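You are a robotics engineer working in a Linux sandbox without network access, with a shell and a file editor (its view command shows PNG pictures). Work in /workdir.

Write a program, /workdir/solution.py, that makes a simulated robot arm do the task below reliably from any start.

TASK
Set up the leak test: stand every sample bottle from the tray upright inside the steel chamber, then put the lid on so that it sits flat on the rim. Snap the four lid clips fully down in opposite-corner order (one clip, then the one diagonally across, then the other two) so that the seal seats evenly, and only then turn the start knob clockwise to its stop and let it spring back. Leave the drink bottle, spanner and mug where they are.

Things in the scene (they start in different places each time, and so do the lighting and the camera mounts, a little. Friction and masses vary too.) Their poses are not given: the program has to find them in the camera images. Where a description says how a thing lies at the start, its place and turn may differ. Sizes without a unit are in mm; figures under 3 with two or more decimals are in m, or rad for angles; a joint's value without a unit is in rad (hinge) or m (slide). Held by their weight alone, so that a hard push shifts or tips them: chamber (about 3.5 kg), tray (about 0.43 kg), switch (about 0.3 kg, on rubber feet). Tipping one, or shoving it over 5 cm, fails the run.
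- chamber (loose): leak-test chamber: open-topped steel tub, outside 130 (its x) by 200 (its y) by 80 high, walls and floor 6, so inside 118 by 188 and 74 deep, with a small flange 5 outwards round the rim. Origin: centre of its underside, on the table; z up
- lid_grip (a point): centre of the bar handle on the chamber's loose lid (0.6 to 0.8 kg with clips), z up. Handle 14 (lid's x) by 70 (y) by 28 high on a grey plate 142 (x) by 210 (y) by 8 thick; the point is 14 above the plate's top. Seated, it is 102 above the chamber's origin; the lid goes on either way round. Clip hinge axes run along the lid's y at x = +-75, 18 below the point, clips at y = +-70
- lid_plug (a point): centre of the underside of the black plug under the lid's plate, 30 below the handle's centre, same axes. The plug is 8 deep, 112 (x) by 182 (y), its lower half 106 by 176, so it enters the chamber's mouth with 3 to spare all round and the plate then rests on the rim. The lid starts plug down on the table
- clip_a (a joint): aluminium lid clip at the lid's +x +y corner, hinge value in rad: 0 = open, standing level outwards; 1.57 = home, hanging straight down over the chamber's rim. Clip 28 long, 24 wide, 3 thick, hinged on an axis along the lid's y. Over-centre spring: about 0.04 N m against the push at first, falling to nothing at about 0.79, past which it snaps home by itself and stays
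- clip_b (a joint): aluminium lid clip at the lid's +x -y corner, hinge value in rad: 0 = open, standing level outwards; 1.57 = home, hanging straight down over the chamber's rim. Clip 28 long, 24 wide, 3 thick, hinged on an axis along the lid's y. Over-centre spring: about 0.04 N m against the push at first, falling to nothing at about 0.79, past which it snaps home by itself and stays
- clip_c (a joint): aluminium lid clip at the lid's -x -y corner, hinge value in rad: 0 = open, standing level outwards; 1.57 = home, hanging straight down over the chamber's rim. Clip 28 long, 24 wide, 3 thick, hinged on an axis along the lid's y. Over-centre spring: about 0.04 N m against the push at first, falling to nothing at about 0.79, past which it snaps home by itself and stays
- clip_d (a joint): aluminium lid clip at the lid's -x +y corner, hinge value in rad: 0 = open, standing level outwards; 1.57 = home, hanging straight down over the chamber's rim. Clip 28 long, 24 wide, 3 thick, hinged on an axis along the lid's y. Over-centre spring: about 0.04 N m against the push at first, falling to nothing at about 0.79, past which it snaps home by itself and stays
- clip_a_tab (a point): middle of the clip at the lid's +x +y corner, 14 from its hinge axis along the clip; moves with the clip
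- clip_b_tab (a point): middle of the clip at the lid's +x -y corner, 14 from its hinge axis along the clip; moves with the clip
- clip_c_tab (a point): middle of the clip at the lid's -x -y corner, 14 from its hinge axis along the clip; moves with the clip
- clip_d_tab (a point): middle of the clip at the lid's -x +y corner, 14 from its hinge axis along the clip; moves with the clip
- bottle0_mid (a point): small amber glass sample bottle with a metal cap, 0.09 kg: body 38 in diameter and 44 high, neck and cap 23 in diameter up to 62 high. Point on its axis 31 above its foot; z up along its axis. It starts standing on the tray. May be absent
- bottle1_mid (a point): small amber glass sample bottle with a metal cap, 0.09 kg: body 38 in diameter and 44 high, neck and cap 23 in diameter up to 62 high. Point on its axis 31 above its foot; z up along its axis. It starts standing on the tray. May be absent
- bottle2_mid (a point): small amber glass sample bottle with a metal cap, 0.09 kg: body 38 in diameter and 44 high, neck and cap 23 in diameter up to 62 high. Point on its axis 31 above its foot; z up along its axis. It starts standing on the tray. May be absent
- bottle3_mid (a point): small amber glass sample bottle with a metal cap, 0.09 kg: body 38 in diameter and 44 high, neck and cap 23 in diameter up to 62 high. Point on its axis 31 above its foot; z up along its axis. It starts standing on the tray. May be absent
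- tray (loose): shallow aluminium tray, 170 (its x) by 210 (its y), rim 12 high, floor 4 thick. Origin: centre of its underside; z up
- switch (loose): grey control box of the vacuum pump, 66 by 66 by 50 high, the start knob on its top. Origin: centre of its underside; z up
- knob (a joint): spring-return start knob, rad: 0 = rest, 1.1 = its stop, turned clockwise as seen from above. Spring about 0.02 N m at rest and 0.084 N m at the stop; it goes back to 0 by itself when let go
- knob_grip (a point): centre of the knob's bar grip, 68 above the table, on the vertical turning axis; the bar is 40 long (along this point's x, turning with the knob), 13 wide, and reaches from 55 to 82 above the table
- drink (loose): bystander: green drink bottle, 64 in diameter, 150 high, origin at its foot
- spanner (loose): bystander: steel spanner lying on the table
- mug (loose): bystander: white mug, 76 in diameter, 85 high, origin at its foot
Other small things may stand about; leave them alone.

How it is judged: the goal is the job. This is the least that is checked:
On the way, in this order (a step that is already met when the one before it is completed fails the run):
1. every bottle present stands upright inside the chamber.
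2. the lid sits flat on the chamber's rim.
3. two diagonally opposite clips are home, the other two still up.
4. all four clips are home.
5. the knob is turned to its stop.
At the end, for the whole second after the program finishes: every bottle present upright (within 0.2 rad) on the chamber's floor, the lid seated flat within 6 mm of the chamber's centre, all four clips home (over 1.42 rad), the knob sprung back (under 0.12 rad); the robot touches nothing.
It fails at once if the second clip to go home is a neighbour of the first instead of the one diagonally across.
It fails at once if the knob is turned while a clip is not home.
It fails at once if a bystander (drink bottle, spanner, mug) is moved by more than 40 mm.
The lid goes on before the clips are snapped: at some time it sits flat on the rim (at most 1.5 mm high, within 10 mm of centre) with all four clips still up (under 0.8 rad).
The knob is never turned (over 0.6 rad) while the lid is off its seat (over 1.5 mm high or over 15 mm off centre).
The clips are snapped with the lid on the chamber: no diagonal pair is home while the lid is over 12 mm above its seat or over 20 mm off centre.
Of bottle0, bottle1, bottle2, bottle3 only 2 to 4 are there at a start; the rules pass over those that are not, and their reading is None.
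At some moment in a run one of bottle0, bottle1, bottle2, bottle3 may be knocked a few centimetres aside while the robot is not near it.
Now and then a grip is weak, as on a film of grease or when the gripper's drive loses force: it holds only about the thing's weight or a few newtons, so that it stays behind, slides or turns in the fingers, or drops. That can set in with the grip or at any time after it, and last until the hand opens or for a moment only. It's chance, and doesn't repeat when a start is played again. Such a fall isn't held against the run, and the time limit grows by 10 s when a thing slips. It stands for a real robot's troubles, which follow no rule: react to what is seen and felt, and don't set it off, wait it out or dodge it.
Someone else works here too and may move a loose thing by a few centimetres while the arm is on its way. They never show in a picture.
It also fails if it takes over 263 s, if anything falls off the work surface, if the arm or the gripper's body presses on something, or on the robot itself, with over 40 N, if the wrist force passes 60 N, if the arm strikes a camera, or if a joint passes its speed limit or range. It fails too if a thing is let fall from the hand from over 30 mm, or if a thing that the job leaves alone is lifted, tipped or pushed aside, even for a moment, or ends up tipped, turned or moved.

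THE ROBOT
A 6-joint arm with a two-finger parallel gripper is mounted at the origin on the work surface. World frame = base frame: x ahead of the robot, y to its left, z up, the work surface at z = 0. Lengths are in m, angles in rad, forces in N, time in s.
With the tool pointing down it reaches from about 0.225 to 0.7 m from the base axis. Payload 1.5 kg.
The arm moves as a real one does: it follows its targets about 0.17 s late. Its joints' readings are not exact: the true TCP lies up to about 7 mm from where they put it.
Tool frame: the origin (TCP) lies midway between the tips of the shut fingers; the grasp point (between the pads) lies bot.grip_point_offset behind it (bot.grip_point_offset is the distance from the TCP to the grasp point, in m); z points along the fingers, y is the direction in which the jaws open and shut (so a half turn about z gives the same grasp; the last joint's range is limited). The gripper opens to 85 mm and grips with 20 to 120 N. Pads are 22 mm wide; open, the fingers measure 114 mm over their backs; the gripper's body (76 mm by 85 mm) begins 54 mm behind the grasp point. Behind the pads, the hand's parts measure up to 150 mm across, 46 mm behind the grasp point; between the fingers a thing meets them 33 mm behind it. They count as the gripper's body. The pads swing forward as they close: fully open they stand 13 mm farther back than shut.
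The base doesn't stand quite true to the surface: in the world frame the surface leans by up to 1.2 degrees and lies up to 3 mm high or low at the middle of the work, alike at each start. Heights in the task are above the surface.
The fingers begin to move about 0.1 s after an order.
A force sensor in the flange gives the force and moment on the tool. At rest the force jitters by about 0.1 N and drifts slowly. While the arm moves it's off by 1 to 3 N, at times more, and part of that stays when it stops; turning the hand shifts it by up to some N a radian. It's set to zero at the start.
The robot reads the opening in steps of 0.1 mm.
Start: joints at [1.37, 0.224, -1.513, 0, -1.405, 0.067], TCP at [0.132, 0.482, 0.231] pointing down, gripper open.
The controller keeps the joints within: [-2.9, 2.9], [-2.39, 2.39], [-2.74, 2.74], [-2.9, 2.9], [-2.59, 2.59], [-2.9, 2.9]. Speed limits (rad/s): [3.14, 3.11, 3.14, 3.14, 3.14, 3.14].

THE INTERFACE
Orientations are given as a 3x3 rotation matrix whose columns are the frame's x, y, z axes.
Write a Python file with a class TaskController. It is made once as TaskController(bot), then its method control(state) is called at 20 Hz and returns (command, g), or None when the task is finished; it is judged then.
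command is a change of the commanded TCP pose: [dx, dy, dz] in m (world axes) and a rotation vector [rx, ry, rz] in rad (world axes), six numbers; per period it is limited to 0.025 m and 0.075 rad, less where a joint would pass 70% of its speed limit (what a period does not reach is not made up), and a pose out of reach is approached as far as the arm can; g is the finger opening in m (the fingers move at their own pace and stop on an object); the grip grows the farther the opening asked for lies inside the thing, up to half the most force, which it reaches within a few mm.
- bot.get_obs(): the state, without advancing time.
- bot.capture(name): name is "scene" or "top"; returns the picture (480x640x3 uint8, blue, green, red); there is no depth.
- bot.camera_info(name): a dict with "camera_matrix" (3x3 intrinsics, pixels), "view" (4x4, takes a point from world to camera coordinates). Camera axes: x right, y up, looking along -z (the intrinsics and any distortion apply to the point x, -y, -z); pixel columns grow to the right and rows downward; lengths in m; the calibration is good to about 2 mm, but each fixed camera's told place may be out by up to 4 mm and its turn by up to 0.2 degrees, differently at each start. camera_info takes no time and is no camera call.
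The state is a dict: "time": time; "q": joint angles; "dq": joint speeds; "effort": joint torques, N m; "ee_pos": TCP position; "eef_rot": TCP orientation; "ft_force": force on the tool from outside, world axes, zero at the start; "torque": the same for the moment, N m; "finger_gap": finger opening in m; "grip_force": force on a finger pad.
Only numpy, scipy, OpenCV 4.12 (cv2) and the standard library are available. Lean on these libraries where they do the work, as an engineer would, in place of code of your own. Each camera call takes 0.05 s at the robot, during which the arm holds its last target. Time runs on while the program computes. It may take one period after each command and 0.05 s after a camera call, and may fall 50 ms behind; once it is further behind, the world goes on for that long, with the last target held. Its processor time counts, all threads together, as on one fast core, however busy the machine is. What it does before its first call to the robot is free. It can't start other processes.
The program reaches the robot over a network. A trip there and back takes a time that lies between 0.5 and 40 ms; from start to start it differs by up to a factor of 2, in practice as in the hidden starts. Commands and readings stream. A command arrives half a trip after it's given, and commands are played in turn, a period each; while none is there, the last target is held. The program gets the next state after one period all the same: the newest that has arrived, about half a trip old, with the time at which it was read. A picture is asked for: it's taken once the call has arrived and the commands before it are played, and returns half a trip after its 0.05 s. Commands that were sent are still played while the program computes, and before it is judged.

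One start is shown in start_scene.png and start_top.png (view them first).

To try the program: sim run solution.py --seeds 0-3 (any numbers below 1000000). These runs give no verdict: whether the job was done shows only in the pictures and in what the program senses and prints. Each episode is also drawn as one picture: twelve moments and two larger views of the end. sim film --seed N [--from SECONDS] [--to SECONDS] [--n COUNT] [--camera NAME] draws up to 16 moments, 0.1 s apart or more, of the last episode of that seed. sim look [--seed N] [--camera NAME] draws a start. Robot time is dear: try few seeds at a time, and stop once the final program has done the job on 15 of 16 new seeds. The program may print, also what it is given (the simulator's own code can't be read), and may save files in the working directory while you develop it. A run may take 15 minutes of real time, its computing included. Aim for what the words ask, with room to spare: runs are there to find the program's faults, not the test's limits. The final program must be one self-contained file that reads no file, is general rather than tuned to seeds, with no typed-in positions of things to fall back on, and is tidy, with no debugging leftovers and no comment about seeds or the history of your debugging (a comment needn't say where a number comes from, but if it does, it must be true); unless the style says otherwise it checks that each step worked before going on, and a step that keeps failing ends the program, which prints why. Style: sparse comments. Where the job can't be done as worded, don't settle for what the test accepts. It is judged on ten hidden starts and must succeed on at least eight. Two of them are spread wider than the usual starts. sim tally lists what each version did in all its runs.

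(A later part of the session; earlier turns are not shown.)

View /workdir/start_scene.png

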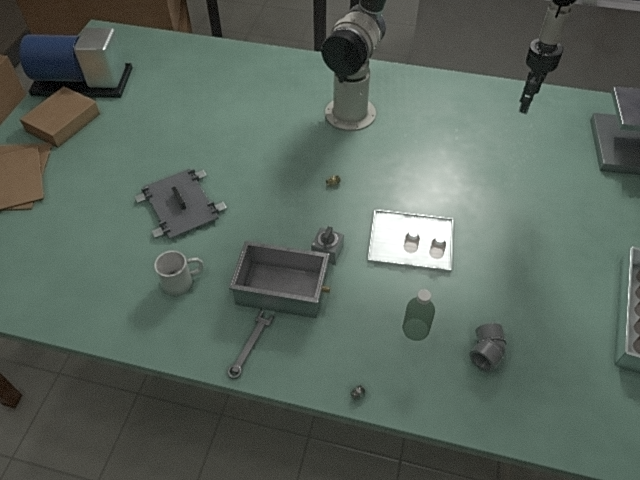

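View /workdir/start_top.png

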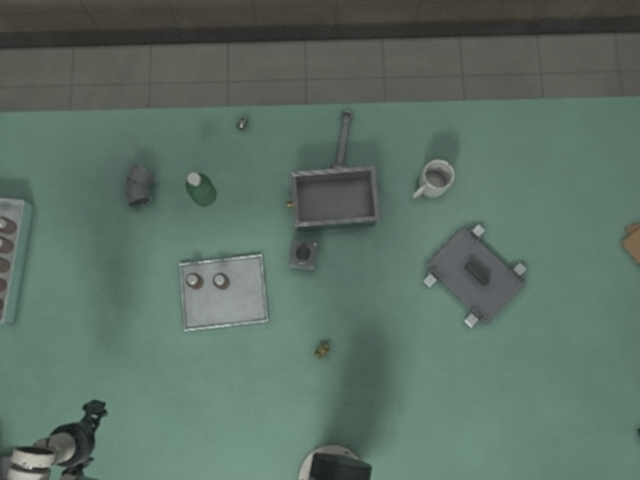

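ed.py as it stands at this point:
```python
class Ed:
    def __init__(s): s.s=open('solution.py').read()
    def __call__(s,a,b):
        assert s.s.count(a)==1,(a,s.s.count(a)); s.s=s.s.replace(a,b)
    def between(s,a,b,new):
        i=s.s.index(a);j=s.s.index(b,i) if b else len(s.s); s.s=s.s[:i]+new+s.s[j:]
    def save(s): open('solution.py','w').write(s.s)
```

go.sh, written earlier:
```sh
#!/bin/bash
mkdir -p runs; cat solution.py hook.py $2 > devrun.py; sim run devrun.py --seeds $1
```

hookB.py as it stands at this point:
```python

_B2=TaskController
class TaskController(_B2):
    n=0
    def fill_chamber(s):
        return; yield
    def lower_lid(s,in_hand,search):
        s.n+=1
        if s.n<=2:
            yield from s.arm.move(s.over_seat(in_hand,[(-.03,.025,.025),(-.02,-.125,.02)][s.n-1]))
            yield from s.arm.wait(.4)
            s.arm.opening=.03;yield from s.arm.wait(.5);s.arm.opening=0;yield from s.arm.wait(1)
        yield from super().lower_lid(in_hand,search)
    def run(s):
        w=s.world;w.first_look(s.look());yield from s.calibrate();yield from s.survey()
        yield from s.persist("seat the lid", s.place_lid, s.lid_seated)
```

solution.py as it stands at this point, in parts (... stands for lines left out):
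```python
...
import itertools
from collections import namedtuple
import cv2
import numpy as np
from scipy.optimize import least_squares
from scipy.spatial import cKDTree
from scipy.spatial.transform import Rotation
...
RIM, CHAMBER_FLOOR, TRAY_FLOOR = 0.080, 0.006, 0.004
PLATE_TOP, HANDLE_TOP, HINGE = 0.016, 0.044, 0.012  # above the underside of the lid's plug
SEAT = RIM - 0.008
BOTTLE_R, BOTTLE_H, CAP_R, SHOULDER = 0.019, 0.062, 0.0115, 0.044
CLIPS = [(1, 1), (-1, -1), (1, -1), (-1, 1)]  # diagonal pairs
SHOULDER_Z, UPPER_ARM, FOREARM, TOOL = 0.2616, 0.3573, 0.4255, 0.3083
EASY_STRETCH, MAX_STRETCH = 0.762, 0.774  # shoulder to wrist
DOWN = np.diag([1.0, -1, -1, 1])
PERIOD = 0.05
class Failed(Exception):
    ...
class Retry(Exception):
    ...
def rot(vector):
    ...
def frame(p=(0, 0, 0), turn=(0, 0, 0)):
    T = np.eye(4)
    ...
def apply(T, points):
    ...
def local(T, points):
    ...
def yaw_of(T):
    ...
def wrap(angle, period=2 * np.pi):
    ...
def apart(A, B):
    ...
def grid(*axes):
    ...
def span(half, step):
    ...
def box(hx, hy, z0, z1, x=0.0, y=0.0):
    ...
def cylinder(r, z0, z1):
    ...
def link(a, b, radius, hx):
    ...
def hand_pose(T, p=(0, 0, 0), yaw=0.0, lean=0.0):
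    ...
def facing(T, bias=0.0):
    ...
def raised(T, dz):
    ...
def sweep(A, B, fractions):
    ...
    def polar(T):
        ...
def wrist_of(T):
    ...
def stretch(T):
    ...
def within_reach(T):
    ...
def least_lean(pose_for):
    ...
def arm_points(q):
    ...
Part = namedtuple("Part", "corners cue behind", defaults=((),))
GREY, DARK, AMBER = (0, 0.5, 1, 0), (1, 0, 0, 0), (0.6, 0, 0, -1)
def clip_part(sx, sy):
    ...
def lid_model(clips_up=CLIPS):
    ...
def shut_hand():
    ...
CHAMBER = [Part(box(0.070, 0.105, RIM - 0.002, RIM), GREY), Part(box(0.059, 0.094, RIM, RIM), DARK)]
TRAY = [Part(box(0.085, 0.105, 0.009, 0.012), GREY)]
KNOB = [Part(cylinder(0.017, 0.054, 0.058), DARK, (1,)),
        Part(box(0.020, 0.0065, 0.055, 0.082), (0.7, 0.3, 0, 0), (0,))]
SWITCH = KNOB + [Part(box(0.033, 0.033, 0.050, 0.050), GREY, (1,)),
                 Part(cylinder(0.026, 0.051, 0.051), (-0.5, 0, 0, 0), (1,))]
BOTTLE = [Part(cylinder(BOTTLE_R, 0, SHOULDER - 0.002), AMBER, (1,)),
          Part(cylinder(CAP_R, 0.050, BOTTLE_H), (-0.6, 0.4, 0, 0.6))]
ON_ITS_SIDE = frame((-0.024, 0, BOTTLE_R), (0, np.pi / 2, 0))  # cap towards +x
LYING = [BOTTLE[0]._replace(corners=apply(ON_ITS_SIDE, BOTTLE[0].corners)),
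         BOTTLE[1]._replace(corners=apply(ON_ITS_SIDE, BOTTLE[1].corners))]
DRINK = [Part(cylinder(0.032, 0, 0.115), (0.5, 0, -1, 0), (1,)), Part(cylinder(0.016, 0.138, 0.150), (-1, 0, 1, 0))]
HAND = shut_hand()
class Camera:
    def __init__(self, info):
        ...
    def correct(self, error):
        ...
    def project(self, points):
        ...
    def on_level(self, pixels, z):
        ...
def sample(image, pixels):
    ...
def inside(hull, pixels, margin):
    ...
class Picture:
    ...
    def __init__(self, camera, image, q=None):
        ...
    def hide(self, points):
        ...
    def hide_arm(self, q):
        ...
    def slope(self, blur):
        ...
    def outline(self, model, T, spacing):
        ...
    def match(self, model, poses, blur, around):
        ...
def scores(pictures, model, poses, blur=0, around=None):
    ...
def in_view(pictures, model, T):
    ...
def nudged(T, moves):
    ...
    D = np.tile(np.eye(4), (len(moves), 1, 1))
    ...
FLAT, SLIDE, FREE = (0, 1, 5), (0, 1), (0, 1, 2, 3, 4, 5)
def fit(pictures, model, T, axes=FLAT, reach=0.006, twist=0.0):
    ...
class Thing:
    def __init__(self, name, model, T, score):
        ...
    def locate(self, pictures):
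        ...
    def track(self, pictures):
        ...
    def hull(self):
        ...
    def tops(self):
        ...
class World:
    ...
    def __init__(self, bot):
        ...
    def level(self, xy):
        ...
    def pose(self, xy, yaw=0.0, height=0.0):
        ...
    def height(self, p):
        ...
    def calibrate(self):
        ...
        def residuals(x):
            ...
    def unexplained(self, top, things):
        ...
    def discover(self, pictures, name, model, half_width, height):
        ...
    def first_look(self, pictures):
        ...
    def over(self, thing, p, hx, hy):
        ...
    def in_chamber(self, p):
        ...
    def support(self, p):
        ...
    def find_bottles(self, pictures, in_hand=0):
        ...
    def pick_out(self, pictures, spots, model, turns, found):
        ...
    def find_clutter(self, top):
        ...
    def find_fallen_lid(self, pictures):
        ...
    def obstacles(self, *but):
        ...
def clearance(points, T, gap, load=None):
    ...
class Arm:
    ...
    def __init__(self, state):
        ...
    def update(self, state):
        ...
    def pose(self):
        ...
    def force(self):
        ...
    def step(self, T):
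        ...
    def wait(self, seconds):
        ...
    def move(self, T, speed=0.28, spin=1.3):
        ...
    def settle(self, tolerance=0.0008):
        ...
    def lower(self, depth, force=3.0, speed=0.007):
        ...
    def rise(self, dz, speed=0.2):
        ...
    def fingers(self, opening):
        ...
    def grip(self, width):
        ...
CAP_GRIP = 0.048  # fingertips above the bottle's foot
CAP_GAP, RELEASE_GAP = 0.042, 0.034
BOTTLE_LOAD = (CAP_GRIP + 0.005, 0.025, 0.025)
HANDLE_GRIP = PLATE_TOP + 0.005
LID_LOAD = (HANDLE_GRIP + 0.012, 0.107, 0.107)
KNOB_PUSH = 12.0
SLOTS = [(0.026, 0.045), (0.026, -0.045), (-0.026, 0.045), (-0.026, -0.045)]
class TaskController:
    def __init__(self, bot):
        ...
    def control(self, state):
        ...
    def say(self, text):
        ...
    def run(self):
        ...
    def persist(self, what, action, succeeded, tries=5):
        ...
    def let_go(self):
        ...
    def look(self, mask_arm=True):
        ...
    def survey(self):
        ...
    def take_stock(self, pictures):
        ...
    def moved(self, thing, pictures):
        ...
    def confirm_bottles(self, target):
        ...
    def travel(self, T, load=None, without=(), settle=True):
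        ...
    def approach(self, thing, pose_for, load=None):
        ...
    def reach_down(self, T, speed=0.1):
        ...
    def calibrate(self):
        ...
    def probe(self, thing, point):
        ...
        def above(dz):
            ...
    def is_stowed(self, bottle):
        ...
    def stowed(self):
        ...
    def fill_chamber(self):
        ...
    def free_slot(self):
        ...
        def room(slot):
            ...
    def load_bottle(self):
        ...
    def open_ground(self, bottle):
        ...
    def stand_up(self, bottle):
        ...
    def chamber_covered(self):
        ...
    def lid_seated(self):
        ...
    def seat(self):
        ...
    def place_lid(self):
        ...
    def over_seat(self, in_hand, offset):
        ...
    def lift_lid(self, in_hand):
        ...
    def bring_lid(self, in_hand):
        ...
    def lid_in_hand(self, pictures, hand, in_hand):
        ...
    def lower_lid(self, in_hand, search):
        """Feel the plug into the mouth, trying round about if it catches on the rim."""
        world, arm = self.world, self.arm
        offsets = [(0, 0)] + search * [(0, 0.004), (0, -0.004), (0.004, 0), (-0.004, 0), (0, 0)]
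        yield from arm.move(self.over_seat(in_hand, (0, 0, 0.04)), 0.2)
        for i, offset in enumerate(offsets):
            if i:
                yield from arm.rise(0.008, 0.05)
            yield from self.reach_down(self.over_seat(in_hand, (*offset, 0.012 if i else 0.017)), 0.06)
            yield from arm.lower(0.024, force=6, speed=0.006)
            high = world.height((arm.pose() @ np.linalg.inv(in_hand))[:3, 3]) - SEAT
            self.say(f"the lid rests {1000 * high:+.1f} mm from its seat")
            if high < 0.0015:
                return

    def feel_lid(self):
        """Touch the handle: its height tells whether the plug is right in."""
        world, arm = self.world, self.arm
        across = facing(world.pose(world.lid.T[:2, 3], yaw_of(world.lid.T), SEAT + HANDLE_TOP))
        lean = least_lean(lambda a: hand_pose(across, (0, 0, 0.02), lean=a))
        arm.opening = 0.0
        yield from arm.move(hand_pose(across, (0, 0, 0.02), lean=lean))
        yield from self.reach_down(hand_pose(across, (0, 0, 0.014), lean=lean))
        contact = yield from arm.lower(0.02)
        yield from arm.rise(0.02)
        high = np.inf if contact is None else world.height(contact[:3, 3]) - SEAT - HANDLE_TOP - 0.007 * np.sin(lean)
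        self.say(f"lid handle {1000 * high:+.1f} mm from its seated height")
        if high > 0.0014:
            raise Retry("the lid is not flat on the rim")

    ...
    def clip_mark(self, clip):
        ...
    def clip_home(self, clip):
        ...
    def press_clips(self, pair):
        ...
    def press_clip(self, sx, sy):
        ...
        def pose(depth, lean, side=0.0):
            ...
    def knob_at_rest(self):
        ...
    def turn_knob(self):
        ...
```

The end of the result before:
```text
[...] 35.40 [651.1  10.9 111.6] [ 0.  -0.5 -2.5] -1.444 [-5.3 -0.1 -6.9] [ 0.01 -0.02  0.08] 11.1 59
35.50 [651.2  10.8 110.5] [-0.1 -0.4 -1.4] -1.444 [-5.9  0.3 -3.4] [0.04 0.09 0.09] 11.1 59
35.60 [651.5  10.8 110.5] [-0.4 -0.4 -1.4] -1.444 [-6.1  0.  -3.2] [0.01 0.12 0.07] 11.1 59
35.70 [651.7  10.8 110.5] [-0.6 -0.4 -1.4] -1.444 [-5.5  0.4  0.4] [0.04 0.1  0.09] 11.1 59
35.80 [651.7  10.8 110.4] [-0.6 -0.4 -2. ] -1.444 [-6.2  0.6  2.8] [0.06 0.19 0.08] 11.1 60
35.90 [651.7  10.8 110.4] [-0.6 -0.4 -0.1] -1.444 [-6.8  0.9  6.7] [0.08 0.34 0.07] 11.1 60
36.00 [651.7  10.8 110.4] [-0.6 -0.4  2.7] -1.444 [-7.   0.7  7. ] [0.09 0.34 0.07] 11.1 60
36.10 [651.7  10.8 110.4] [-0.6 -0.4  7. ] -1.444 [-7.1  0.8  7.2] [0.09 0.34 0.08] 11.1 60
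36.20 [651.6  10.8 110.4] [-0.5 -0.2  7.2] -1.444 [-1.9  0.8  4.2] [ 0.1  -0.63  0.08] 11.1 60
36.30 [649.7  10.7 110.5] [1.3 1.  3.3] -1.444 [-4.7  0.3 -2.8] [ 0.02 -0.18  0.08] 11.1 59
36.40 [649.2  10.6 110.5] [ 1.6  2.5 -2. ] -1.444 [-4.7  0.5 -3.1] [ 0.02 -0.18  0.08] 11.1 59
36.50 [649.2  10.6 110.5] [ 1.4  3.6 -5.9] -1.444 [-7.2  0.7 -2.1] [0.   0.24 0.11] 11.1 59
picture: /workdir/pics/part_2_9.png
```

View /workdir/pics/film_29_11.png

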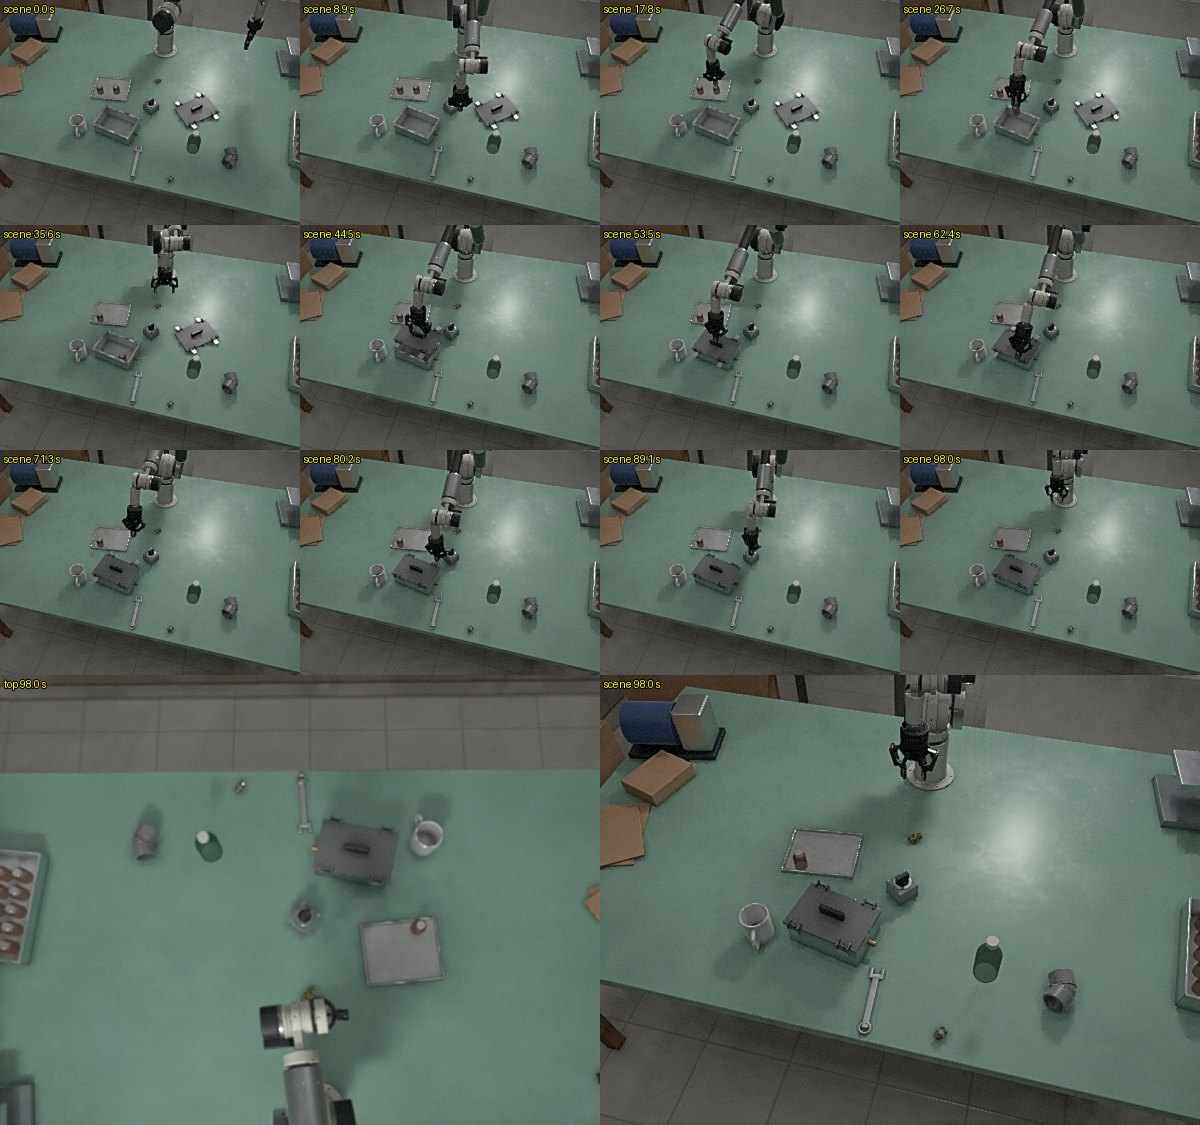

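```bash
cd /workdir; python3 - <<'E'
from ed import Ed
r=Ed()
r.between("        offsets = [(0, 0)] + search","    def feel_lid(",'''        offsets = [(0, 0)] + search * [(0, 0.004), (0, -0.004), (0.004, 0), (-0.004, 0), (0, 0)]
        yield from arm.move(self.over_seat(in_hand, (0, 0, 0.04)), 0.2)
        yield from self.reach_down(self.over_seat(in_hand, (0, 0, 0.028)))
        if (yield from arm.lower(0.013, force=6, speed=0.01)) is not None:
            self.say("the lid touches early: it has slid in the fingers")
            return
        for i, offset in enumerate(offsets):
            if i:
                yield from arm.move(self.over_seat(in_hand, (*offsets[i - 1], 0.014)), 0.05)
            yield from self.reach_down(self.over_seat(in_hand, (*offset, 0.013)), 0.02)
            yield from arm.lower(0.02, force=6, speed=0.006)
            high = world.height((arm.pose() @ np.linalg.inv(in_hand))[:3, 3]) - SEAT
            self.say(f"the lid rests {1000 * high:+.1f} mm from its seat")
            if not 0.0015 < high < 0.010:
                return

''')
r.save()
s=open('hookB.py').read().replace("s.arm.opening=0;yield from s.arm.wait(1)","s.arm.held=None;raise Retry('test drop')").replace("opening=.03","opening=.05")
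open('hookB.py','w').write(s)
E
./go.sh 9 hookB.py
```

```text
seed 9: ran (78.35 s, 9.06 s of it while the program computed)
  peaks (forces smoothed over 0.04 s; joint_speed as a share of its limit): {'wrist_N': 22.77, 'joint_speed': 0.41}; upsets: ['chamber was moved 22 mm at 8.5 s', 'bottle3 knocked at 37.9 s']
  printed:
    /workdir/runs/r010.pkl
      10.3 s  the chamber has moved 22 mm
      21.2 s  calibrated, largest misfit 1.7 sigma
      35.4 s  seat the lid: test drop
      50.7 s  seat the lid: test drop
      68.8 s  the lid rests -1.3 mm from its seat
      75.1 s  lid handle +0.1 mm from its seated height
      76.9 s  seat the lid: ok
      76.9 s  done
seed 9 drawn, picture: /workdir/pics/film_30_9.png
1 run
```

View /workdir/pics/film_30_9.png

```bash
cd /workdir; sed -n '/^class Arm/,$p' solution.py
```

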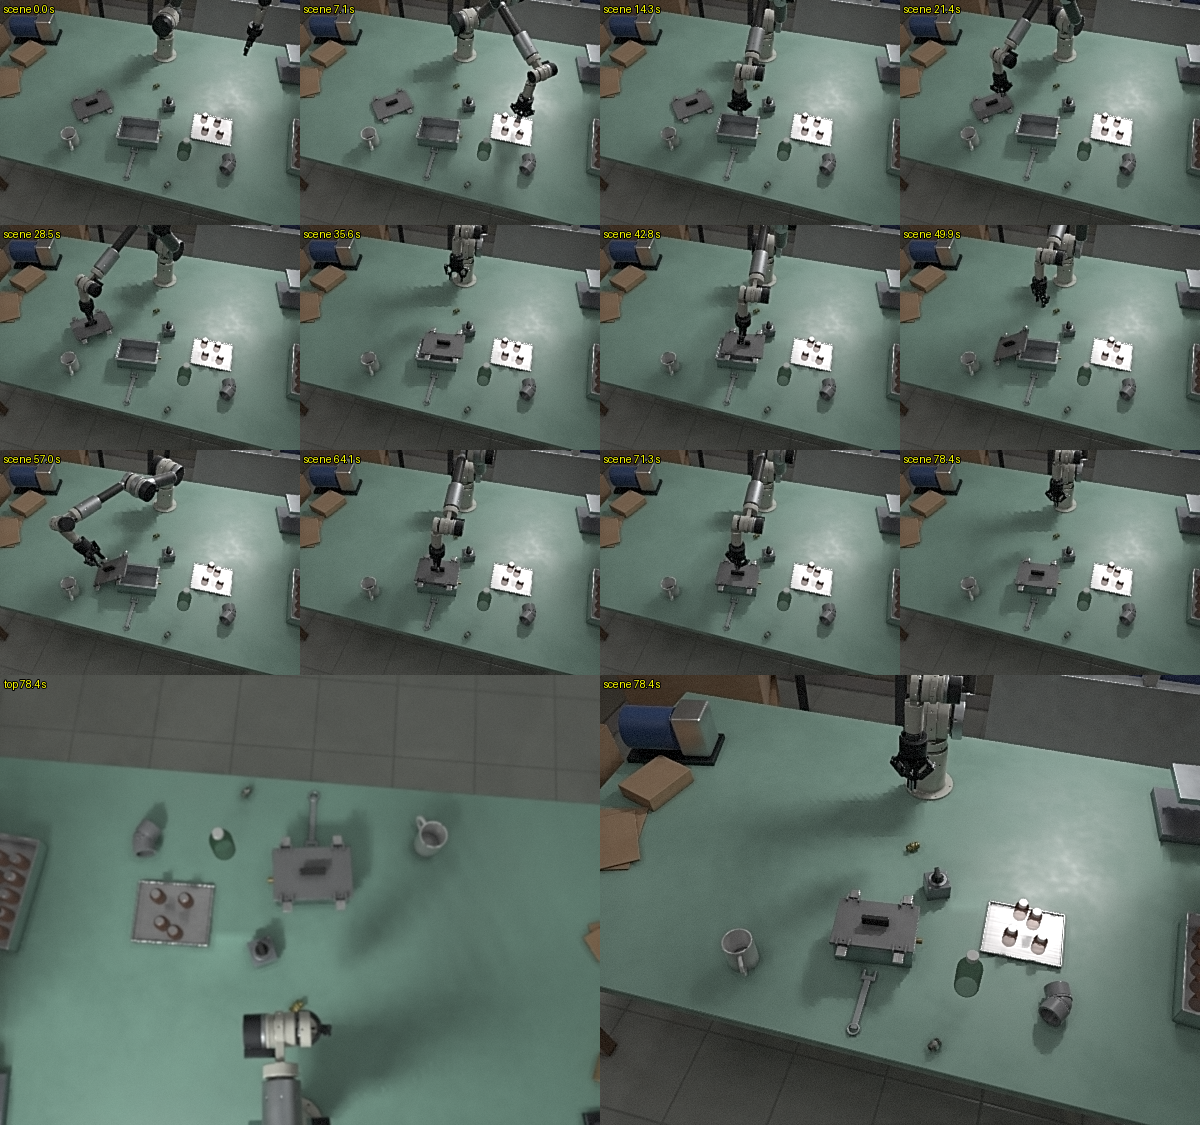

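```text
class Arm:
    """Motions are generators that yield one command a period."""

    def __init__(self, state):
        self.state, self.forces = state, [state["ft_force"]]
        self.target, self.opening, self.held = self.pose(), 0.085, None

    def update(self, state):
        self.state, self.forces = state, self.forces[-3:] + [state["ft_force"]]

    def pose(self):
        T = frame(self.state["ee_pos"])
        T[:3, :3] = self.state["eef_rot"]
        return T

    def force(self):
        return np.mean(self.forces, axis=0)

    def step(self, T):
        turn = Rotation.from_matrix(T[:3, :3] @ self.target[:3, :3].T).as_rotvec()
        command, self.target = np.r_[T[:3, 3] - self.target[:3, 3], turn], T
        yield command
        if self.held and self.state["finger_gap"] < self.held - 0.006:
            self.held = None
            raise Retry("it slipped out of the fingers")

    def wait(self, seconds):
        for _ in range(round(seconds / PERIOD)):
            yield from self.step(self.target)

    def move(self, T, speed=0.28, spin=1.3):
        A, T = self.target, within_reach(T)
        path = [within_reach(P) for P in sweep(A, T, np.linspace(0, 1, 9))]
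        length = np.linalg.norm(np.diff([P[:3, 3] for P in path], axis=0), axis=1).sum()
        turn = sum(Rotation.from_matrix(P[:3, :3] @ Q[:3, :3].T).magnitude() for P, Q in zip(path, path[1:]))
        elbow = np.abs(np.diff([2 * np.arccos(stretch(P) / (UPPER_ARM + FOREARM)) for P in path])).sum()
        seconds = max(1.5 * length / speed, 1.5 * turn / spin, 1.5 * elbow / 1.3, np.sqrt(6 * length / 1.0), 0.1)
        u = np.linspace(0, 1, int(seconds / PERIOD) + 2)[1:]
        for P in sweep(A, T, u * u * (3 - 2 * u)):
            yield from self.step(within_reach(P))

    def settle(self, tolerance=0.0008):
        """Let the arm catch up, then overdrive it briefly past what joint friction leaves."""
        goal = self.target
        yield from self.wait(0.35)
        error = np.linalg.inv(goal) @ self.pose()
        if np.linalg.norm(error[:3, 3]) > 0.006 or Rotation.from_matrix(error[:3, :3]).magnitude() > 0.02:
            # Some commands were cut short by the joints' speed limits.
            self.target = self.pose()
            yield from self.move(goal)
            yield from self.wait(0.35)
        for _ in range(24):
            miss = goal[:3, 3] - self.state["ee_pos"]
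            if np.linalg.norm(miss[:2]) < tolerance and abs(miss[2]) < 0.002:
                break
            yield from self.step(frame(np.clip(0.15 * miss, -2.5e-4, 2.5e-4)) @ self.target)
        yield from self.step(goal)

    def lower(self, depth, force=3.0, speed=0.007):
        """Creep down until something pushes back. Returns the pose of contact, or None."""
        rest, start = self.force()[2], self.pose()[2, 3]
        for _ in range(int((depth + 0.005) / speed / PERIOD)):
            yield from self.step(raised(self.target, -speed * PERIOD))
            if self.state["ft_force"][2] - rest > force:
                contact = self.pose()
                yield from self.step(raised(self.target, 0.35 * speed))
                return contact
            if start - self.pose()[2, 3] > depth:
                break
        return None

    def rise(self, dz, speed=0.2):
        yield from self.move(raised(self.target, dz), speed)

    def fingers(self, opening):
        seconds = abs(opening - self.state["finger_gap"]) / 0.14 + 0.25
        self.opening, self.held = opening, None
        yield from self.wait(seconds)

    def grip(self, width):
        """Close on something of this width, and check that it is there and firmly held."""
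        for _ in range(2):
            self.opening = max(width - 0.014, 0)
            yield from self.wait((self.state["finger_gap"] - width) / 0.14 + 0.45)
            gap, force = self.state["finger_gap"], self.state["grip_force"]
            if not -0.007 < gap - width < 0.004:
                raise Retry(f"the fingers closed to {1000 * gap:.0f} mm, not {1000 * width:.0f} mm")
            if force > 10:
                self.held = gap
                return
            print(f"          weak grip ({force:.0f} N)")
            yield from self.fingers(min(width + 0.015, 0.085))
        raise Retry("the grip stays weak")


# ---------------------------------------------------------------- the job

CAP_GRIP = 0.048  # fingertips above the bottle's foot
CAP_GAP, RELEASE_GAP = 0.042, 0.034
BOTTLE_LOAD = (CAP_GRIP + 0.005, 0.025, 0.025)
HANDLE_GRIP = PLATE_TOP + 0.005
LID_LOAD = (HANDLE_GRIP + 0.012, 0.107, 0.107)
KNOB_PUSH = 12.0
SLOTS = [(0.026, 0.045), (0.026, -0.045), (-0.026, 0.045), (-0.026, -0.045)]


class TaskController:
    def __init__(self, bot):
        self.bot, self.world, self.arm = bot, World(bot), Arm(bot.get_obs())
        self.pictures, self.lid_loose = None, False
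        self.clip_marks = {}  # how clearly each clip showed while it was up
        self.clip_pushes = {clip: [] for clip in CLIPS}  # for each press, whether it pushed back
        self.job = self.run()

    def control(self, state):
        self.arm.update(state)
        try:
            return next(self.job), self.arm.opening
        except StopIteration:
            self.say("done")
        except Failed as reason:
            self.say(f"giving up: {reason}")
        return None

    def say(self, text):
        print(f"{self.arm.state['time']:6.1f} s  {text}")

    def run(self):
        world = self.world
        world.first_look(self.look())
        self.say(f"found {world.count} sample bottles")
        yield from self.calibrate()
        yield from self.survey()
        yield from self.fill_chamber()
        yield from self.persist("seat the lid", self.place_lid, self.lid_seated)
        self.clip_marks = {clip: self.clip_mark(clip) for clip in CLIPS}
        for pair in (CLIPS[:2], CLIPS[2:]):
            yield from self.persist("snap a diagonal pair of clips", lambda: self.press_clips(pair),
                                    lambda: all(map(self.clip_home, pair)))
        yield from self.persist("turn the knob", self.turn_knob, self.knob_at_rest, tries=3)
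        if not (self.lid_seated() and all(map(self.clip_home, CLIPS))):
            raise Failed("the last look shows the lid or a clip out of place")

    def persist(self, what, action, succeeded, tries=5):
        """Act, look again and check; repeat if that fails."""
        for _ in range(tries):
            try:
                yield from action()
                trouble = None
            except Retry as reason:
                trouble = reason
                yield from self.let_go()
            yield from self.survey()
            if not trouble and succeeded():
                self.say(f"{what}: ok")
                return
            self.say(f"{what}: {trouble or 'the pictures do not confirm it'}")
        raise Failed(f"could not {what} in {tries} tries")

    def let_go(self):
        arm = self.arm
        if arm.state["grip_force"] > 0.5 and arm.opening < arm.state["finger_gap"]:
            yield from arm.fingers(min(arm.state["finger_gap"] + 0.018, 0.085))
        yield from arm.rise(max(0.11 - self.world.height(arm.target[:3, 3]), 0.02), 0.1)

    # ---- seeing

    def look(self, mask_arm=True):
        q = self.arm.state["q"] if mask_arm else None
        images = [self.bot.capture(name) for name in ("top", "scene")]
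        return [Picture(camera, image, q) for camera, image in zip(self.world.cameras, images)]

    def survey(self):
        """Draw the arm in, out of both cameras' way, and find everything again."""
        for azimuth in (0.0, 1.2, -1.2):
            perch = frame(turn=(0, 0, azimuth)) @ frame((0.25, 0, 0.19)) @ DOWN
            yield from self.travel(perch, load=BOTTLE_LOAD if self.arm.held else None, settle=False)
            yield from self.arm.wait(0.15)
            self.pictures = self.look()
            missing = self.take_stock(self.pictures)
            if not missing:
                return
        raise Failed(f"cannot see {missing}")

    def take_stock(self, pictures):
        """Update the world from clear pictures. Returns what is missing, if anything."""
        world, in_hand = self.world, int(bool(self.arm.held))
        lid, chamber, before, seated = world.lid, world.chamber, world.lid.T, self.lid_seated()
        if not (world.find_fallen_lid(pictures) if self.lid_loose else lid.track(pictures)):
            return "the lid"
        if seated and not self.lid_loose and apart(lid.T, before) > 0.008:
            chamber.T = lid.T @ frame((0, 0, -SEAT))
        self.lid_loose = False
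        world.tray.track(pictures)
        if not world.switch.track(pictures):
            return "the switch"
        if not self.chamber_covered():
            if not chamber.track(pictures):
                return "the chamber"
            world.find_bottles(pictures, in_hand)
            if len(world.bottles) + in_hand < world.count:
                return "every sample bottle"
        world.find_clutter(pictures[0])
        return None

    def moved(self, thing, pictures):
        """A last look before contact. The hand hides some of the thing, so small shifts are ignored."""
        found = thing.locate(pictures)
        if not found:
            return None
        T = found[0]
        if apart(T, thing.T) < 0.006 and abs(wrap(yaw_of(T) - yaw_of(thing.T))) < 0.1:
            return False
        self.say(f"the {thing.name} has moved {1000 * apart(T, thing.T):.0f} mm")
        if thing is self.world.lid and self.lid_seated():
            self.world.chamber.T = T @ frame((0, 0, -SEAT))
        thing.T = T
        return True

    def confirm_bottles(self, target):
        scene = self.look()[1:]
        for bottle in self.world.bottles:
            if apart(bottle.T, target.T) < 0.12 and bottle.score > 0.3 and in_view(scene, bottle.model, bottle.T) > 0.7:
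                T, score = fit(scene, bottle.model, bottle.T, SLIDE)
                if score < 0.6 * bottle.score or apart(T, bottle.T) > 0.006:
                    raise Retry("a bottle was moved")

    # ---- moving

    def travel(self, T, load=None, without=(), settle=True):
        """Up, across and down to T, as low as clears everything on the way."""
        arm = self.arm
        points = self.world.obstacles(*without)
        at = lambda P, z: raised(P, max(z - P[2, 3], 0))
        gap = max(arm.opening, arm.state["finger_gap"])
        for z in np.arange(min(arm.target[2, 3], T[2, 3]), 0.24, 0.01):
            path = sweep(at(arm.target, z), at(T, z), np.linspace(0, 1, 24))
            if all(clearance(points, P, gap, load) > 0.015 for P in path):
                break
        if z > arm.target[2, 3] + 0.002:
            yield from arm.move(at(arm.target, z))
        yield from arm.move(at(T, z), 0.25 if load else 0.4)
        if z > T[2, 3] + 0.002:
            yield from arm.move(T)
        if settle:
            yield from arm.settle(0.002)

    def approach(self, thing, pose_for, load=None):
        """Go to pose_for() and check the thing from there: someone may have moved it meanwhile."""
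        for _ in range(4):
            yield from self.travel(pose_for(), load)
            moved, before = self.moved(thing, self.look()), thing.T
            if moved is None:
                yield from self.survey()
                if apart(thing.T, before) < 0.006:
                    yield from self.travel(pose_for(), load)
                    return
            elif not moved:
                return
        raise Failed(f"the {thing.name} keeps moving")

    def reach_down(self, T, speed=0.1):
        yield from self.arm.move(T, speed)
        yield from self.arm.settle()

    # ---- calibration

    def calibrate(self):
        world, arm = self.world, self.arm
        arm.opening = 0.0
        bottle = min(world.bottles, key=lambda b: apart(b.T, world.tray.T))
        plate = min(((0, y, PLATE_TOP) for y in (0.07, -0.07)), key=lambda p: np.linalg.norm(apply(world.lid.T, p)))
        rim = min(((x, 0, RIM) for x in (0.0645, -0.0645)), key=lambda p: np.linalg.norm(apply(world.chamber.T, p)))
        sites = [(bottle, (0, 0, BOTTLE_H)), (world.chamber, rim), (world.lid, plate)]
        for thing, point in sorted(sites, key=lambda site: -site[0].T[1, 3]):
            for _ in range(3):
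                try:
                    yield from self.probe(thing, point)
                    break
                except Retry as reason:
                    self.say(f"calibration: {reason}")
                    yield from self.let_go()
                    yield from self.survey()
                    if thing.model is BOTTLE:
                        thing = min(world.bottles, key=lambda b: apart(b.T, world.tray.T))
            else:
                raise Failed(f"could not touch the {thing.name} to calibrate")
        misfit = np.abs(world.calibrate()[15:]).max()
        self.say(f"calibrated, largest misfit {misfit:.1f} sigma")
        if misfit > 8:
            raise Failed("the cameras and the arm disagree")

    def probe(self, thing, point):
        """Show the shut hand to the scene camera above this point of the thing, then touch it."""
        world, arm = self.world, self.arm
        scene = world.cameras[1]

        def above(dz):
            p = apply(thing.T, point)
            towards = scene.centre - p
            return hand_pose(world.pose(p, np.arctan2(towards[1], towards[0]), world.height(p) + dz))

        yield from self.travel(above(0.045))
        pictures, T = self.look(mask_arm=False), arm.pose()
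        seen, score = fit(pictures[1:], HAND, T, SLIDE, reach=0.024)
        if score < 0.45:
            raise Retry("cannot make out the hand")
        world.hands.append((T[:3, 3], scene.project(seen[:3, 3])))
        world.calibrate()
        if thing.model is BOTTLE:
            self.confirm_bottles(thing)
        else:
            yield from self.approach(thing, lambda: above(0.045))
        height = world.height(apply(thing.T, point))
        yield from self.reach_down(above(0.013))
        contact = yield from arm.lower(0.026)
        if contact is None:
            raise Retry(f"did not feel the {thing.name}")
        world.touches.append((contact[:3, 3], height))
        yield from arm.rise(0.03)
        world.calibrate()

    # ---- bottles

    def is_stowed(self, bottle):
        return bottle.model is BOTTLE and self.world.in_chamber(bottle.T[:3, 3])

    def stowed(self):
        return sum(map(self.is_stowed, self.world.bottles))

    def fill_chamber(self):
        for _ in range(2 * self.world.count):
            stowed = self.stowed()
            if stowed == self.world.count:
                return
            yield from self.persist("load a bottle", self.load_bottle, lambda: self.stowed() > stowed)
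        raise Failed("the bottles do not stay upright in the chamber")

    def free_slot(self):
        """A place in the chamber's frame with room for the bottle and the opening fingers."""
< truncated lines 341-361 >
...not waiting:
            raise Retry("no bottle stands ready")

        over = lambda dz, lean: hand_pose(facing(world.chamber.T), (*slot, CHAMBER_FLOOR + CAP_GRIP + dz), lean=lean)
        slot = self.free_slot()
        lean = least_lean(lambda a: over(0.1, a))
        options = []
        for bottle in waiting:
            points = world.obstacles(bottle)
            outwards = np.arctan2(bottle.T[1, 3], bottle.T[0, 3]) - yaw_of(bottle.T)
            for spin in span(1.6, 0.2):
                T = hand_pose(bottle.T, (0, 0, CAP_GRIP), outwards + spin, lean)
                merit = min(clearance(points, T, CAP_GAP), 0.018) - 0.002 * abs(spin)
                options.append((merit - max(stretch(T) - EASY_STRETCH, 0), bottle, T))
        _, bottle, grasp = max(options, key=lambda o: o[0])

        arm.opening = CAP_GAP
        yield from self.travel(raised(grasp, 0.05))
        self.confirm_bottles(bottle)
        yield from self.reach_down(grasp)
        yield from arm.grip(2 * CAP_R)
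        world.bottles.remove(bottle)
        yield from arm.rise(0.03, 0.1)

        for _ in range(3):
            yield from self.approach(world.chamber, lambda: over(0.095, lean), BOTTLE_LOAD)
            if not self.stowed():
                break
            # Feel the way past the caps and shoulders of the others, in case one was knocked here.
            yield from self.reach_down(over(BOTTLE_H + 0.006, lean))
            if (yield from arm.lower(0.028, speed=0.011)) is None:
                break
            self.say("something is in the way in the chamber")
            yield from arm.rise(0.04)
            yield from self.survey()
            slot = self.free_slot()
        else:
            raise Failed("the way into the chamber stays blocked")
        yield from self.reach_down(over(0.017, lean), 0.12)
        contact = yield from arm.lower(0.024, force=2.5, speed=0.008)
        yield from arm.fingers(RELEASE_GAP)
        yield from arm.rise(0.05, 0.12)
        if contact is None:
            self.say("did not feel the chamber's floor")

    def open_ground(self, bottle):
        """A bare spot of table for turning a bottle upright, its x across the arm's plane."""
        points = self.world.obstacles(bottle)
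        spots = [(r * np.cos(a), r * np.sin(a)) for r in (0.32, 0.38, 0.44, 0.5) for a in span(1.2, 0.08)]
        room = lambda s: min(np.linalg.norm(points[:, :2] - s, axis=1).min(), 0.14)
        spot = max(spots, key=lambda s: room(s) - 0.03 * np.linalg.norm(s - bottle.T[:2, 3]))
        return self.world.pose(spot, np.arctan2(spot[1], spot[0]) + np.pi / 2)

    def stand_up(self, bottle):
        """Lay a fallen bottle on open ground, take it at a slant and swing it upright."""
        world, arm = self.world, self.arm
        self.say("a bottle lies on its side")
        points, width, tip = world.obstacles(bottle), 2 * BOTTLE_R, 0.011
        axis = facing(bottle.T)
        grasps = [(hand_pose(axis, (x, 0, z)), gap, x, z)
                  for gap in (0.056, 0.046) for z in (tip, 0.015) for x in (0, 0.008, -0.008)]
        grasp, gap, x, z = max(grasps, key=lambda g: min(clearance(points, g[0], g[1]), 0.006))
        if clearance(points, grasp, gap) < 0.001:
            raise Failed("a fallen bottle lies where the fingers cannot get round it")
        arm.opening = gap
        yield from self.travel(raised(grasp, 0.06))
        self.confirm_bottles(bottle)
        yield from self.reach_down(raised(grasp, 0.03))
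        if (yield from arm.lower(0.03, speed=0.012)) is not None:
            raise Retry("the fingers met something beside the fallen bottle")
        yield from arm.grip(width)
        world.bottles.remove(bottle)

        ground = self.open_ground(bottle)
        cap = 1 if axis is bottle.T else -1
        yield from self.travel(hand_pose(ground, (x, 0, z + 0.01)), load=(0.025, 0.045, 0.025))
        yield from arm.lower(0.02)
        yield from arm.fingers(width + 0.008)
        slant = lambda sign, centre: hand_pose(ground, (0, 0, centre), lean=sign * np.pi / 4) @ frame((0, 0, 0.007))
        yield from arm.move(raised(slant(-cap, BOTTLE_R), 0.002), spin=0.8)
        yield from arm.settle()
        yield from arm.grip(width)
        yield from arm.rise(0.04)
        yield from arm.move(slant(cap, 0.06), spin=0.8)
        yield from self.reach_down(slant(cap, 0.04))
        yield from arm.lower(0.028, force=2.5)
        yield from arm.fingers(0.07)
        yield from arm.move(arm.target @ frame((0, 0, -0.07)), 0.1)
        yield from arm.rise(0.05)

    # ---- lid

    def chamber_covered(self):
        world = self.world
        return world.height(world.lid.T[:3, 3]) > 0.01 and apart(world.lid.T, world.chamber.T) < 0.17

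    def lid_seated(self):
        world = self.world
        return abs(world.height(world.lid.T[:3, 3]) - SEAT) < 0.002 and apart(world.lid.T, world.chamber.T) < 0.006

    def seat(self):
        return facing(self.world.chamber.T) @ frame((0, 0, SEAT))

    def place_lid(self):
        world, arm, lid = self.world, self.arm, self.world.lid
        if not self.chamber_covered():
            yield from self.fill_chamber()
        # Out of upright reach the handle is taken by its ends, so that the hand can lean outwards.
        lean = least_lean(lambda a: hand_pose(self.seat(), (0, 0, HANDLE_GRIP + 0.025), lean=a))
        yaw, width, gap = (0, 0.070, 0.085) if lean else (np.pi / 2, 0.014, 0.045)
        tip = HANDLE_GRIP + (0.011 * np.sin(lean) - 0.007 if lean else 0)  # wide open, the pads stand back
        grasp = lambda: hand_pose(facing(lid.T @ frame(turn=(0, 0, yaw))), (0, 0, tip), lean=lean)

        arm.opening = gap
        yield from self.approach(lid, lambda: grasp() @ frame((0, 0, -0.06)))
        yield from self.reach_down(grasp())
        yield from arm.grip(width)
        in_hand = np.linalg.inv(lid.T) @ arm.pose()
        self.lid_loose = True
        try:
            yield from self.lift_lid(in_hand)
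            in_hand, slipped = yield from self.bring_lid(in_hand)
            yield from self.lower_lid(in_hand, search=not slipped)
        finally:
            lid.T = arm.pose() @ np.linalg.inv(in_hand)
        yield from arm.fingers(min(width + 0.025, 0.085))
        yield from arm.rise(0.04, 0.1)
        yield from self.feel_lid()
        lid.T, self.lid_loose = world.pose(lid.T[:2, 3], yaw_of(lid.T), SEAT), False

    def over_seat(self, in_hand, offset):
        """The hand's pose that holds the lid at this offset from its seat, the easier way round."""
        poses = [self.seat() @ frame(offset, (0, 0, a)) @ in_hand for a in (0, np.pi)]
        return max(poses, key=lambda T: np.cos(yaw_of(T) - np.arctan2(T[1, 3], T[0, 3])))

    def lift_lid(self, in_hand):
        world, arm = self.world, self.arm
        yield from arm.rise(0.03, 0.06)
        if world.lid.T[2, 2] < np.cos(0.05):
            yield from arm.rise(0.05)
            T = arm.target @ np.linalg.inv(in_hand)
            yield from arm.move(world.pose(T[:2, 3], yaw_of(T), world.height(T[:3, 3])) @ in_hand)

    def bring_lid(self, in_hand):
        """Hold the lid short of the chamber, and look where both of them are."""
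        world, arm, lid = self.world, self.arm, self.world.lid
        slipped, short = False, 0.10
        for _ in range(4):
            yield from self.travel(self.over_seat(in_hand, (-short, 0, 0.045)), LID_LOAD, without=[lid])
            pictures, hand = self.look(), arm.pose()
            lid.T, slid = self.lid_in_hand(pictures, hand, in_hand)
            in_hand, slipped = np.linalg.inv(lid.T) @ hand, slipped or slid
            for picture in pictures:
                picture.hide(lid.hull())
            moved = self.moved(world.chamber, pictures)
            if moved is False:
                return in_hand, slipped
            short = 0.17 if moved is None else 0.10
        raise Failed("cannot make out the chamber past the lid")

    def lid_in_hand(self, pictures, hand, in_hand):
        """The held lid's pose, and whether it has slid down or tipped between the pads."""
        model, expected = self.world.lid.model, hand @ np.linalg.inv(in_hand)
        along = 1 if abs(in_hand[0, 1]) > 0.7 else 0
        pivot = expected @ frame((0, 0, 0.035))
        moves = np.zeros((13 * 21, 6))
        moves[:, [2, 4 - along]] = grid(np.arange(13) * -0.002, span(0.3, 0.03))
        poses = nudged(pivot, moves) @ frame((0, 0, -0.035))
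        T = poses[scores(pictures, model, poses, 1.2, expected).argmax()]
        T, score = fit(pictures, model, T, (along, 2, 4 - along))
        level, level_score = fit(pictures, model, expected)
        shift = np.linalg.inv(expected) @ T
        if (shift[2, 3] < -0.004 or shift[2, 2] < np.cos(0.05)) and score > level_score:
            self.say("the lid has slipped in the fingers")
            return T, True
        return level, False

    def lower_lid(self, in_hand, search):
        """Feel the plug into the mouth, trying round about if it catches on the rim."""
        world, arm = self.world, self.arm
        offsets = [(0, 0)] + search * [(0, 0.004), (0, -0.004), (0.004, 0), (-0.004, 0), (0, 0)]
        yield from arm.move(self.over_seat(in_hand, (0, 0, 0.04)), 0.2)
        yield from self.reach_down(self.over_seat(in_hand, (0, 0, 0.028)))
        if (yield from arm.lower(0.013, force=6, speed=0.01)) is not None:
            self.say("the lid touches early: it has slid in the fingers")
            return
        for i, offset in enumerate(offsets):
            if i:
                yield from arm.move(self.over_seat(in_hand, (*offsets[i - 1], 0.014)), 0.05)
            yield from self.reach_down(self.over_seat(in_hand, (*offset, 0.013)), 0.02)
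            yield from arm.lower(0.02, force=6, speed=0.006)
            high = world.height((arm.pose() @ np.linalg.inv(in_hand))[:3, 3]) - SEAT
            self.say(f"the lid rests {1000 * high:+.1f} mm from its seat")
            if not 0.0015 < high < 0.010:
                return

    def feel_lid(self):
        """Touch the handle: its height tells whether the plug is right in."""
        world, arm = self.world, self.arm
        across = facing(world.pose(world.lid.T[:2, 3], yaw_of(world.lid.T), SEAT + HANDLE_TOP))
        lean = least_lean(lambda a: hand_pose(across, (0, 0, 0.02), lean=a))
        arm.opening = 0.0
        yield from arm.move(hand_pose(across, (0, 0, 0.02), lean=lean))
        yield from self.reach_down(hand_pose(across, (0, 0, 0.014), lean=lean))
        contact = yield from arm.lower(0.02)
        yield from arm.rise(0.02)
        high = np.inf if contact is None else world.height(contact[:3, 3]) - SEAT - HANDLE_TOP - 0.007 * np.sin(lean)
        self.say(f"lid handle {1000 * high:+.1f} mm from its seated height")
        if high > 0.0014:
            raise Retry("the lid is not flat on the rim")

    # ---- clips

    def clip_mark(self, clip):
        return scores(self.pictures[:1], [clip_part(*clip)._replace(cue=GREY)], self.world.lid.T[None])[0]

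    def clip_home(self, clip):
        """Pressed, and either gone from the top picture or no longer pushing back."""
        pushes = self.clip_pushes[clip]
        gone = self.clip_mark(clip) < 0.55 * self.clip_marks[clip]
        return bool(pushes) and (gone or (any(pushes) and not pushes[-1]))

    def press_clips(self, pair):
        self.arm.opening = 0.0
        for clip in [c for c in pair if not self.clip_home(c)]:
            yield from self.press_clip(*clip)

    def press_clip(self, sx, sy):
        world, arm = self.world, self.arm
        lid = world.lid

        def pose(depth, lean, side=0.0):
            """The fingertips' inner edge 12 mm outside the hinge and `depth` below it."""
            out = 0.012 + 0.6 * np.tan(lean) * max(depth, 0)
            T = lid.T @ frame((sx * (0.075 + out), sy * 0.070, HINGE - depth), (0, 0, np.pi * (sx < 0)))
            T = T @ frame(turn=(side, 0, 0)) @ frame(turn=(0, -lean, 0)) @ frame((0.011, 0, 0))
            return facing(T) @ DOWN

        lean = least_lean(lambda a: pose(-0.05, a))
        side = max((0.0, 0.2, -0.2), key=lambda s: min(clearance(world.clutter, pose(0.022, lean, s), 0), 0.012))
        yield from self.approach(lid, lambda: pose(-0.05, lean, side))
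        yield from self.reach_down(pose(-0.008, lean, side))
        rest, push = arm.force()[2], 0.0
        for T in sweep(arm.target, pose(0.022, lean, side), np.r_[np.linspace(0, 1, 34), np.ones(6)]):
            yield from arm.step(T)
            push = max(push, arm.force()[2] - rest)
            if push > 6:
                break
        yield from arm.move(pose(-0.02, lean, side), 0.12)
        if push > 6:
            raise Retry("the fingers met something hard at a clip")
        self.clip_pushes[sx, sy].append(push > 1.0)
        self.say(f"clip pushed back with {push:.1f} N")
        lid.model = lid_model([c for c in CLIPS if not self.clip_pushes[c]])

    # ---- knob

    def knob_at_rest(self):
        T = self.world.switch.T
        angles = span(1.2, 0.15)
        fits = [scores(self.pictures, KNOB, (T @ frame(turn=(0, 0, a)))[None])[0] for a in angles]
        return abs(angles[np.argmax(fits)]) < 0.4

    def turn_knob(self):
        world, arm = self.world, self.arm
        switch = world.switch
        if not (self.lid_seated() and all(map(self.clip_home, CLIPS))):
            raise Failed("the lid or a clip is out of place, so the knob must not be turned")
        grasp = lambda turn=0.0, dz=0.0: hand_pose(facing(switch.T, 0.55), (0, 0, 0.063 + dz), -turn)
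        points = world.obstacles(switch)
        room = lambda gap: min(clearance(points, grasp(a), gap) for a in (0, 0.4, 0.8, 1.2))
        gap = next((g for g in (0.046, 0.036) if room(g) > 0.004), 0.026)

        arm.opening = min(gap, 0.036)
        yield from self.approach(switch, lambda: grasp(dz=0.06))
        yield from self.reach_down(grasp(dz=0.002))
        free = arm.force()[2]
        yield from arm.grip(0.013)
        start, begun = arm.target, yaw_of(arm.pose())
        sink, torques, stopped = 0.0, [], False
        for angle in np.r_[np.zeros(20), np.arange(0, 0.95, 0.025), np.arange(0.95, 1.35, 0.008)]:
            # Leaning on the box keeps it from turning on its feet.
            sink = min(sink + np.clip(2e-5 * (KNOB_PUSH + free - arm.state["ft_force"][2]), -3e-4, 2e-4), 0.006)
            yield from arm.step(start @ frame((0, 0, sink), (0, 0, angle)))
            turned = wrap(begun - yaw_of(arm.pose()))
            torques.append(arm.state["torque"][2])
            jump = min(torques[-2:]) - np.median(torques[-20:])
            if turned > 1.0 and jump > 0.06:
                stopped = True
                break
        yield from arm.wait(0.3)
        self.say(f"knob turned {turned:.2f} rad, torque jump {jump:.2f} N m")
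        yield from arm.fingers(gap)
        yield from arm.rise(0.05, 0.08)
        if not stopped:
            raise Retry("did not feel the knob's stop")
```

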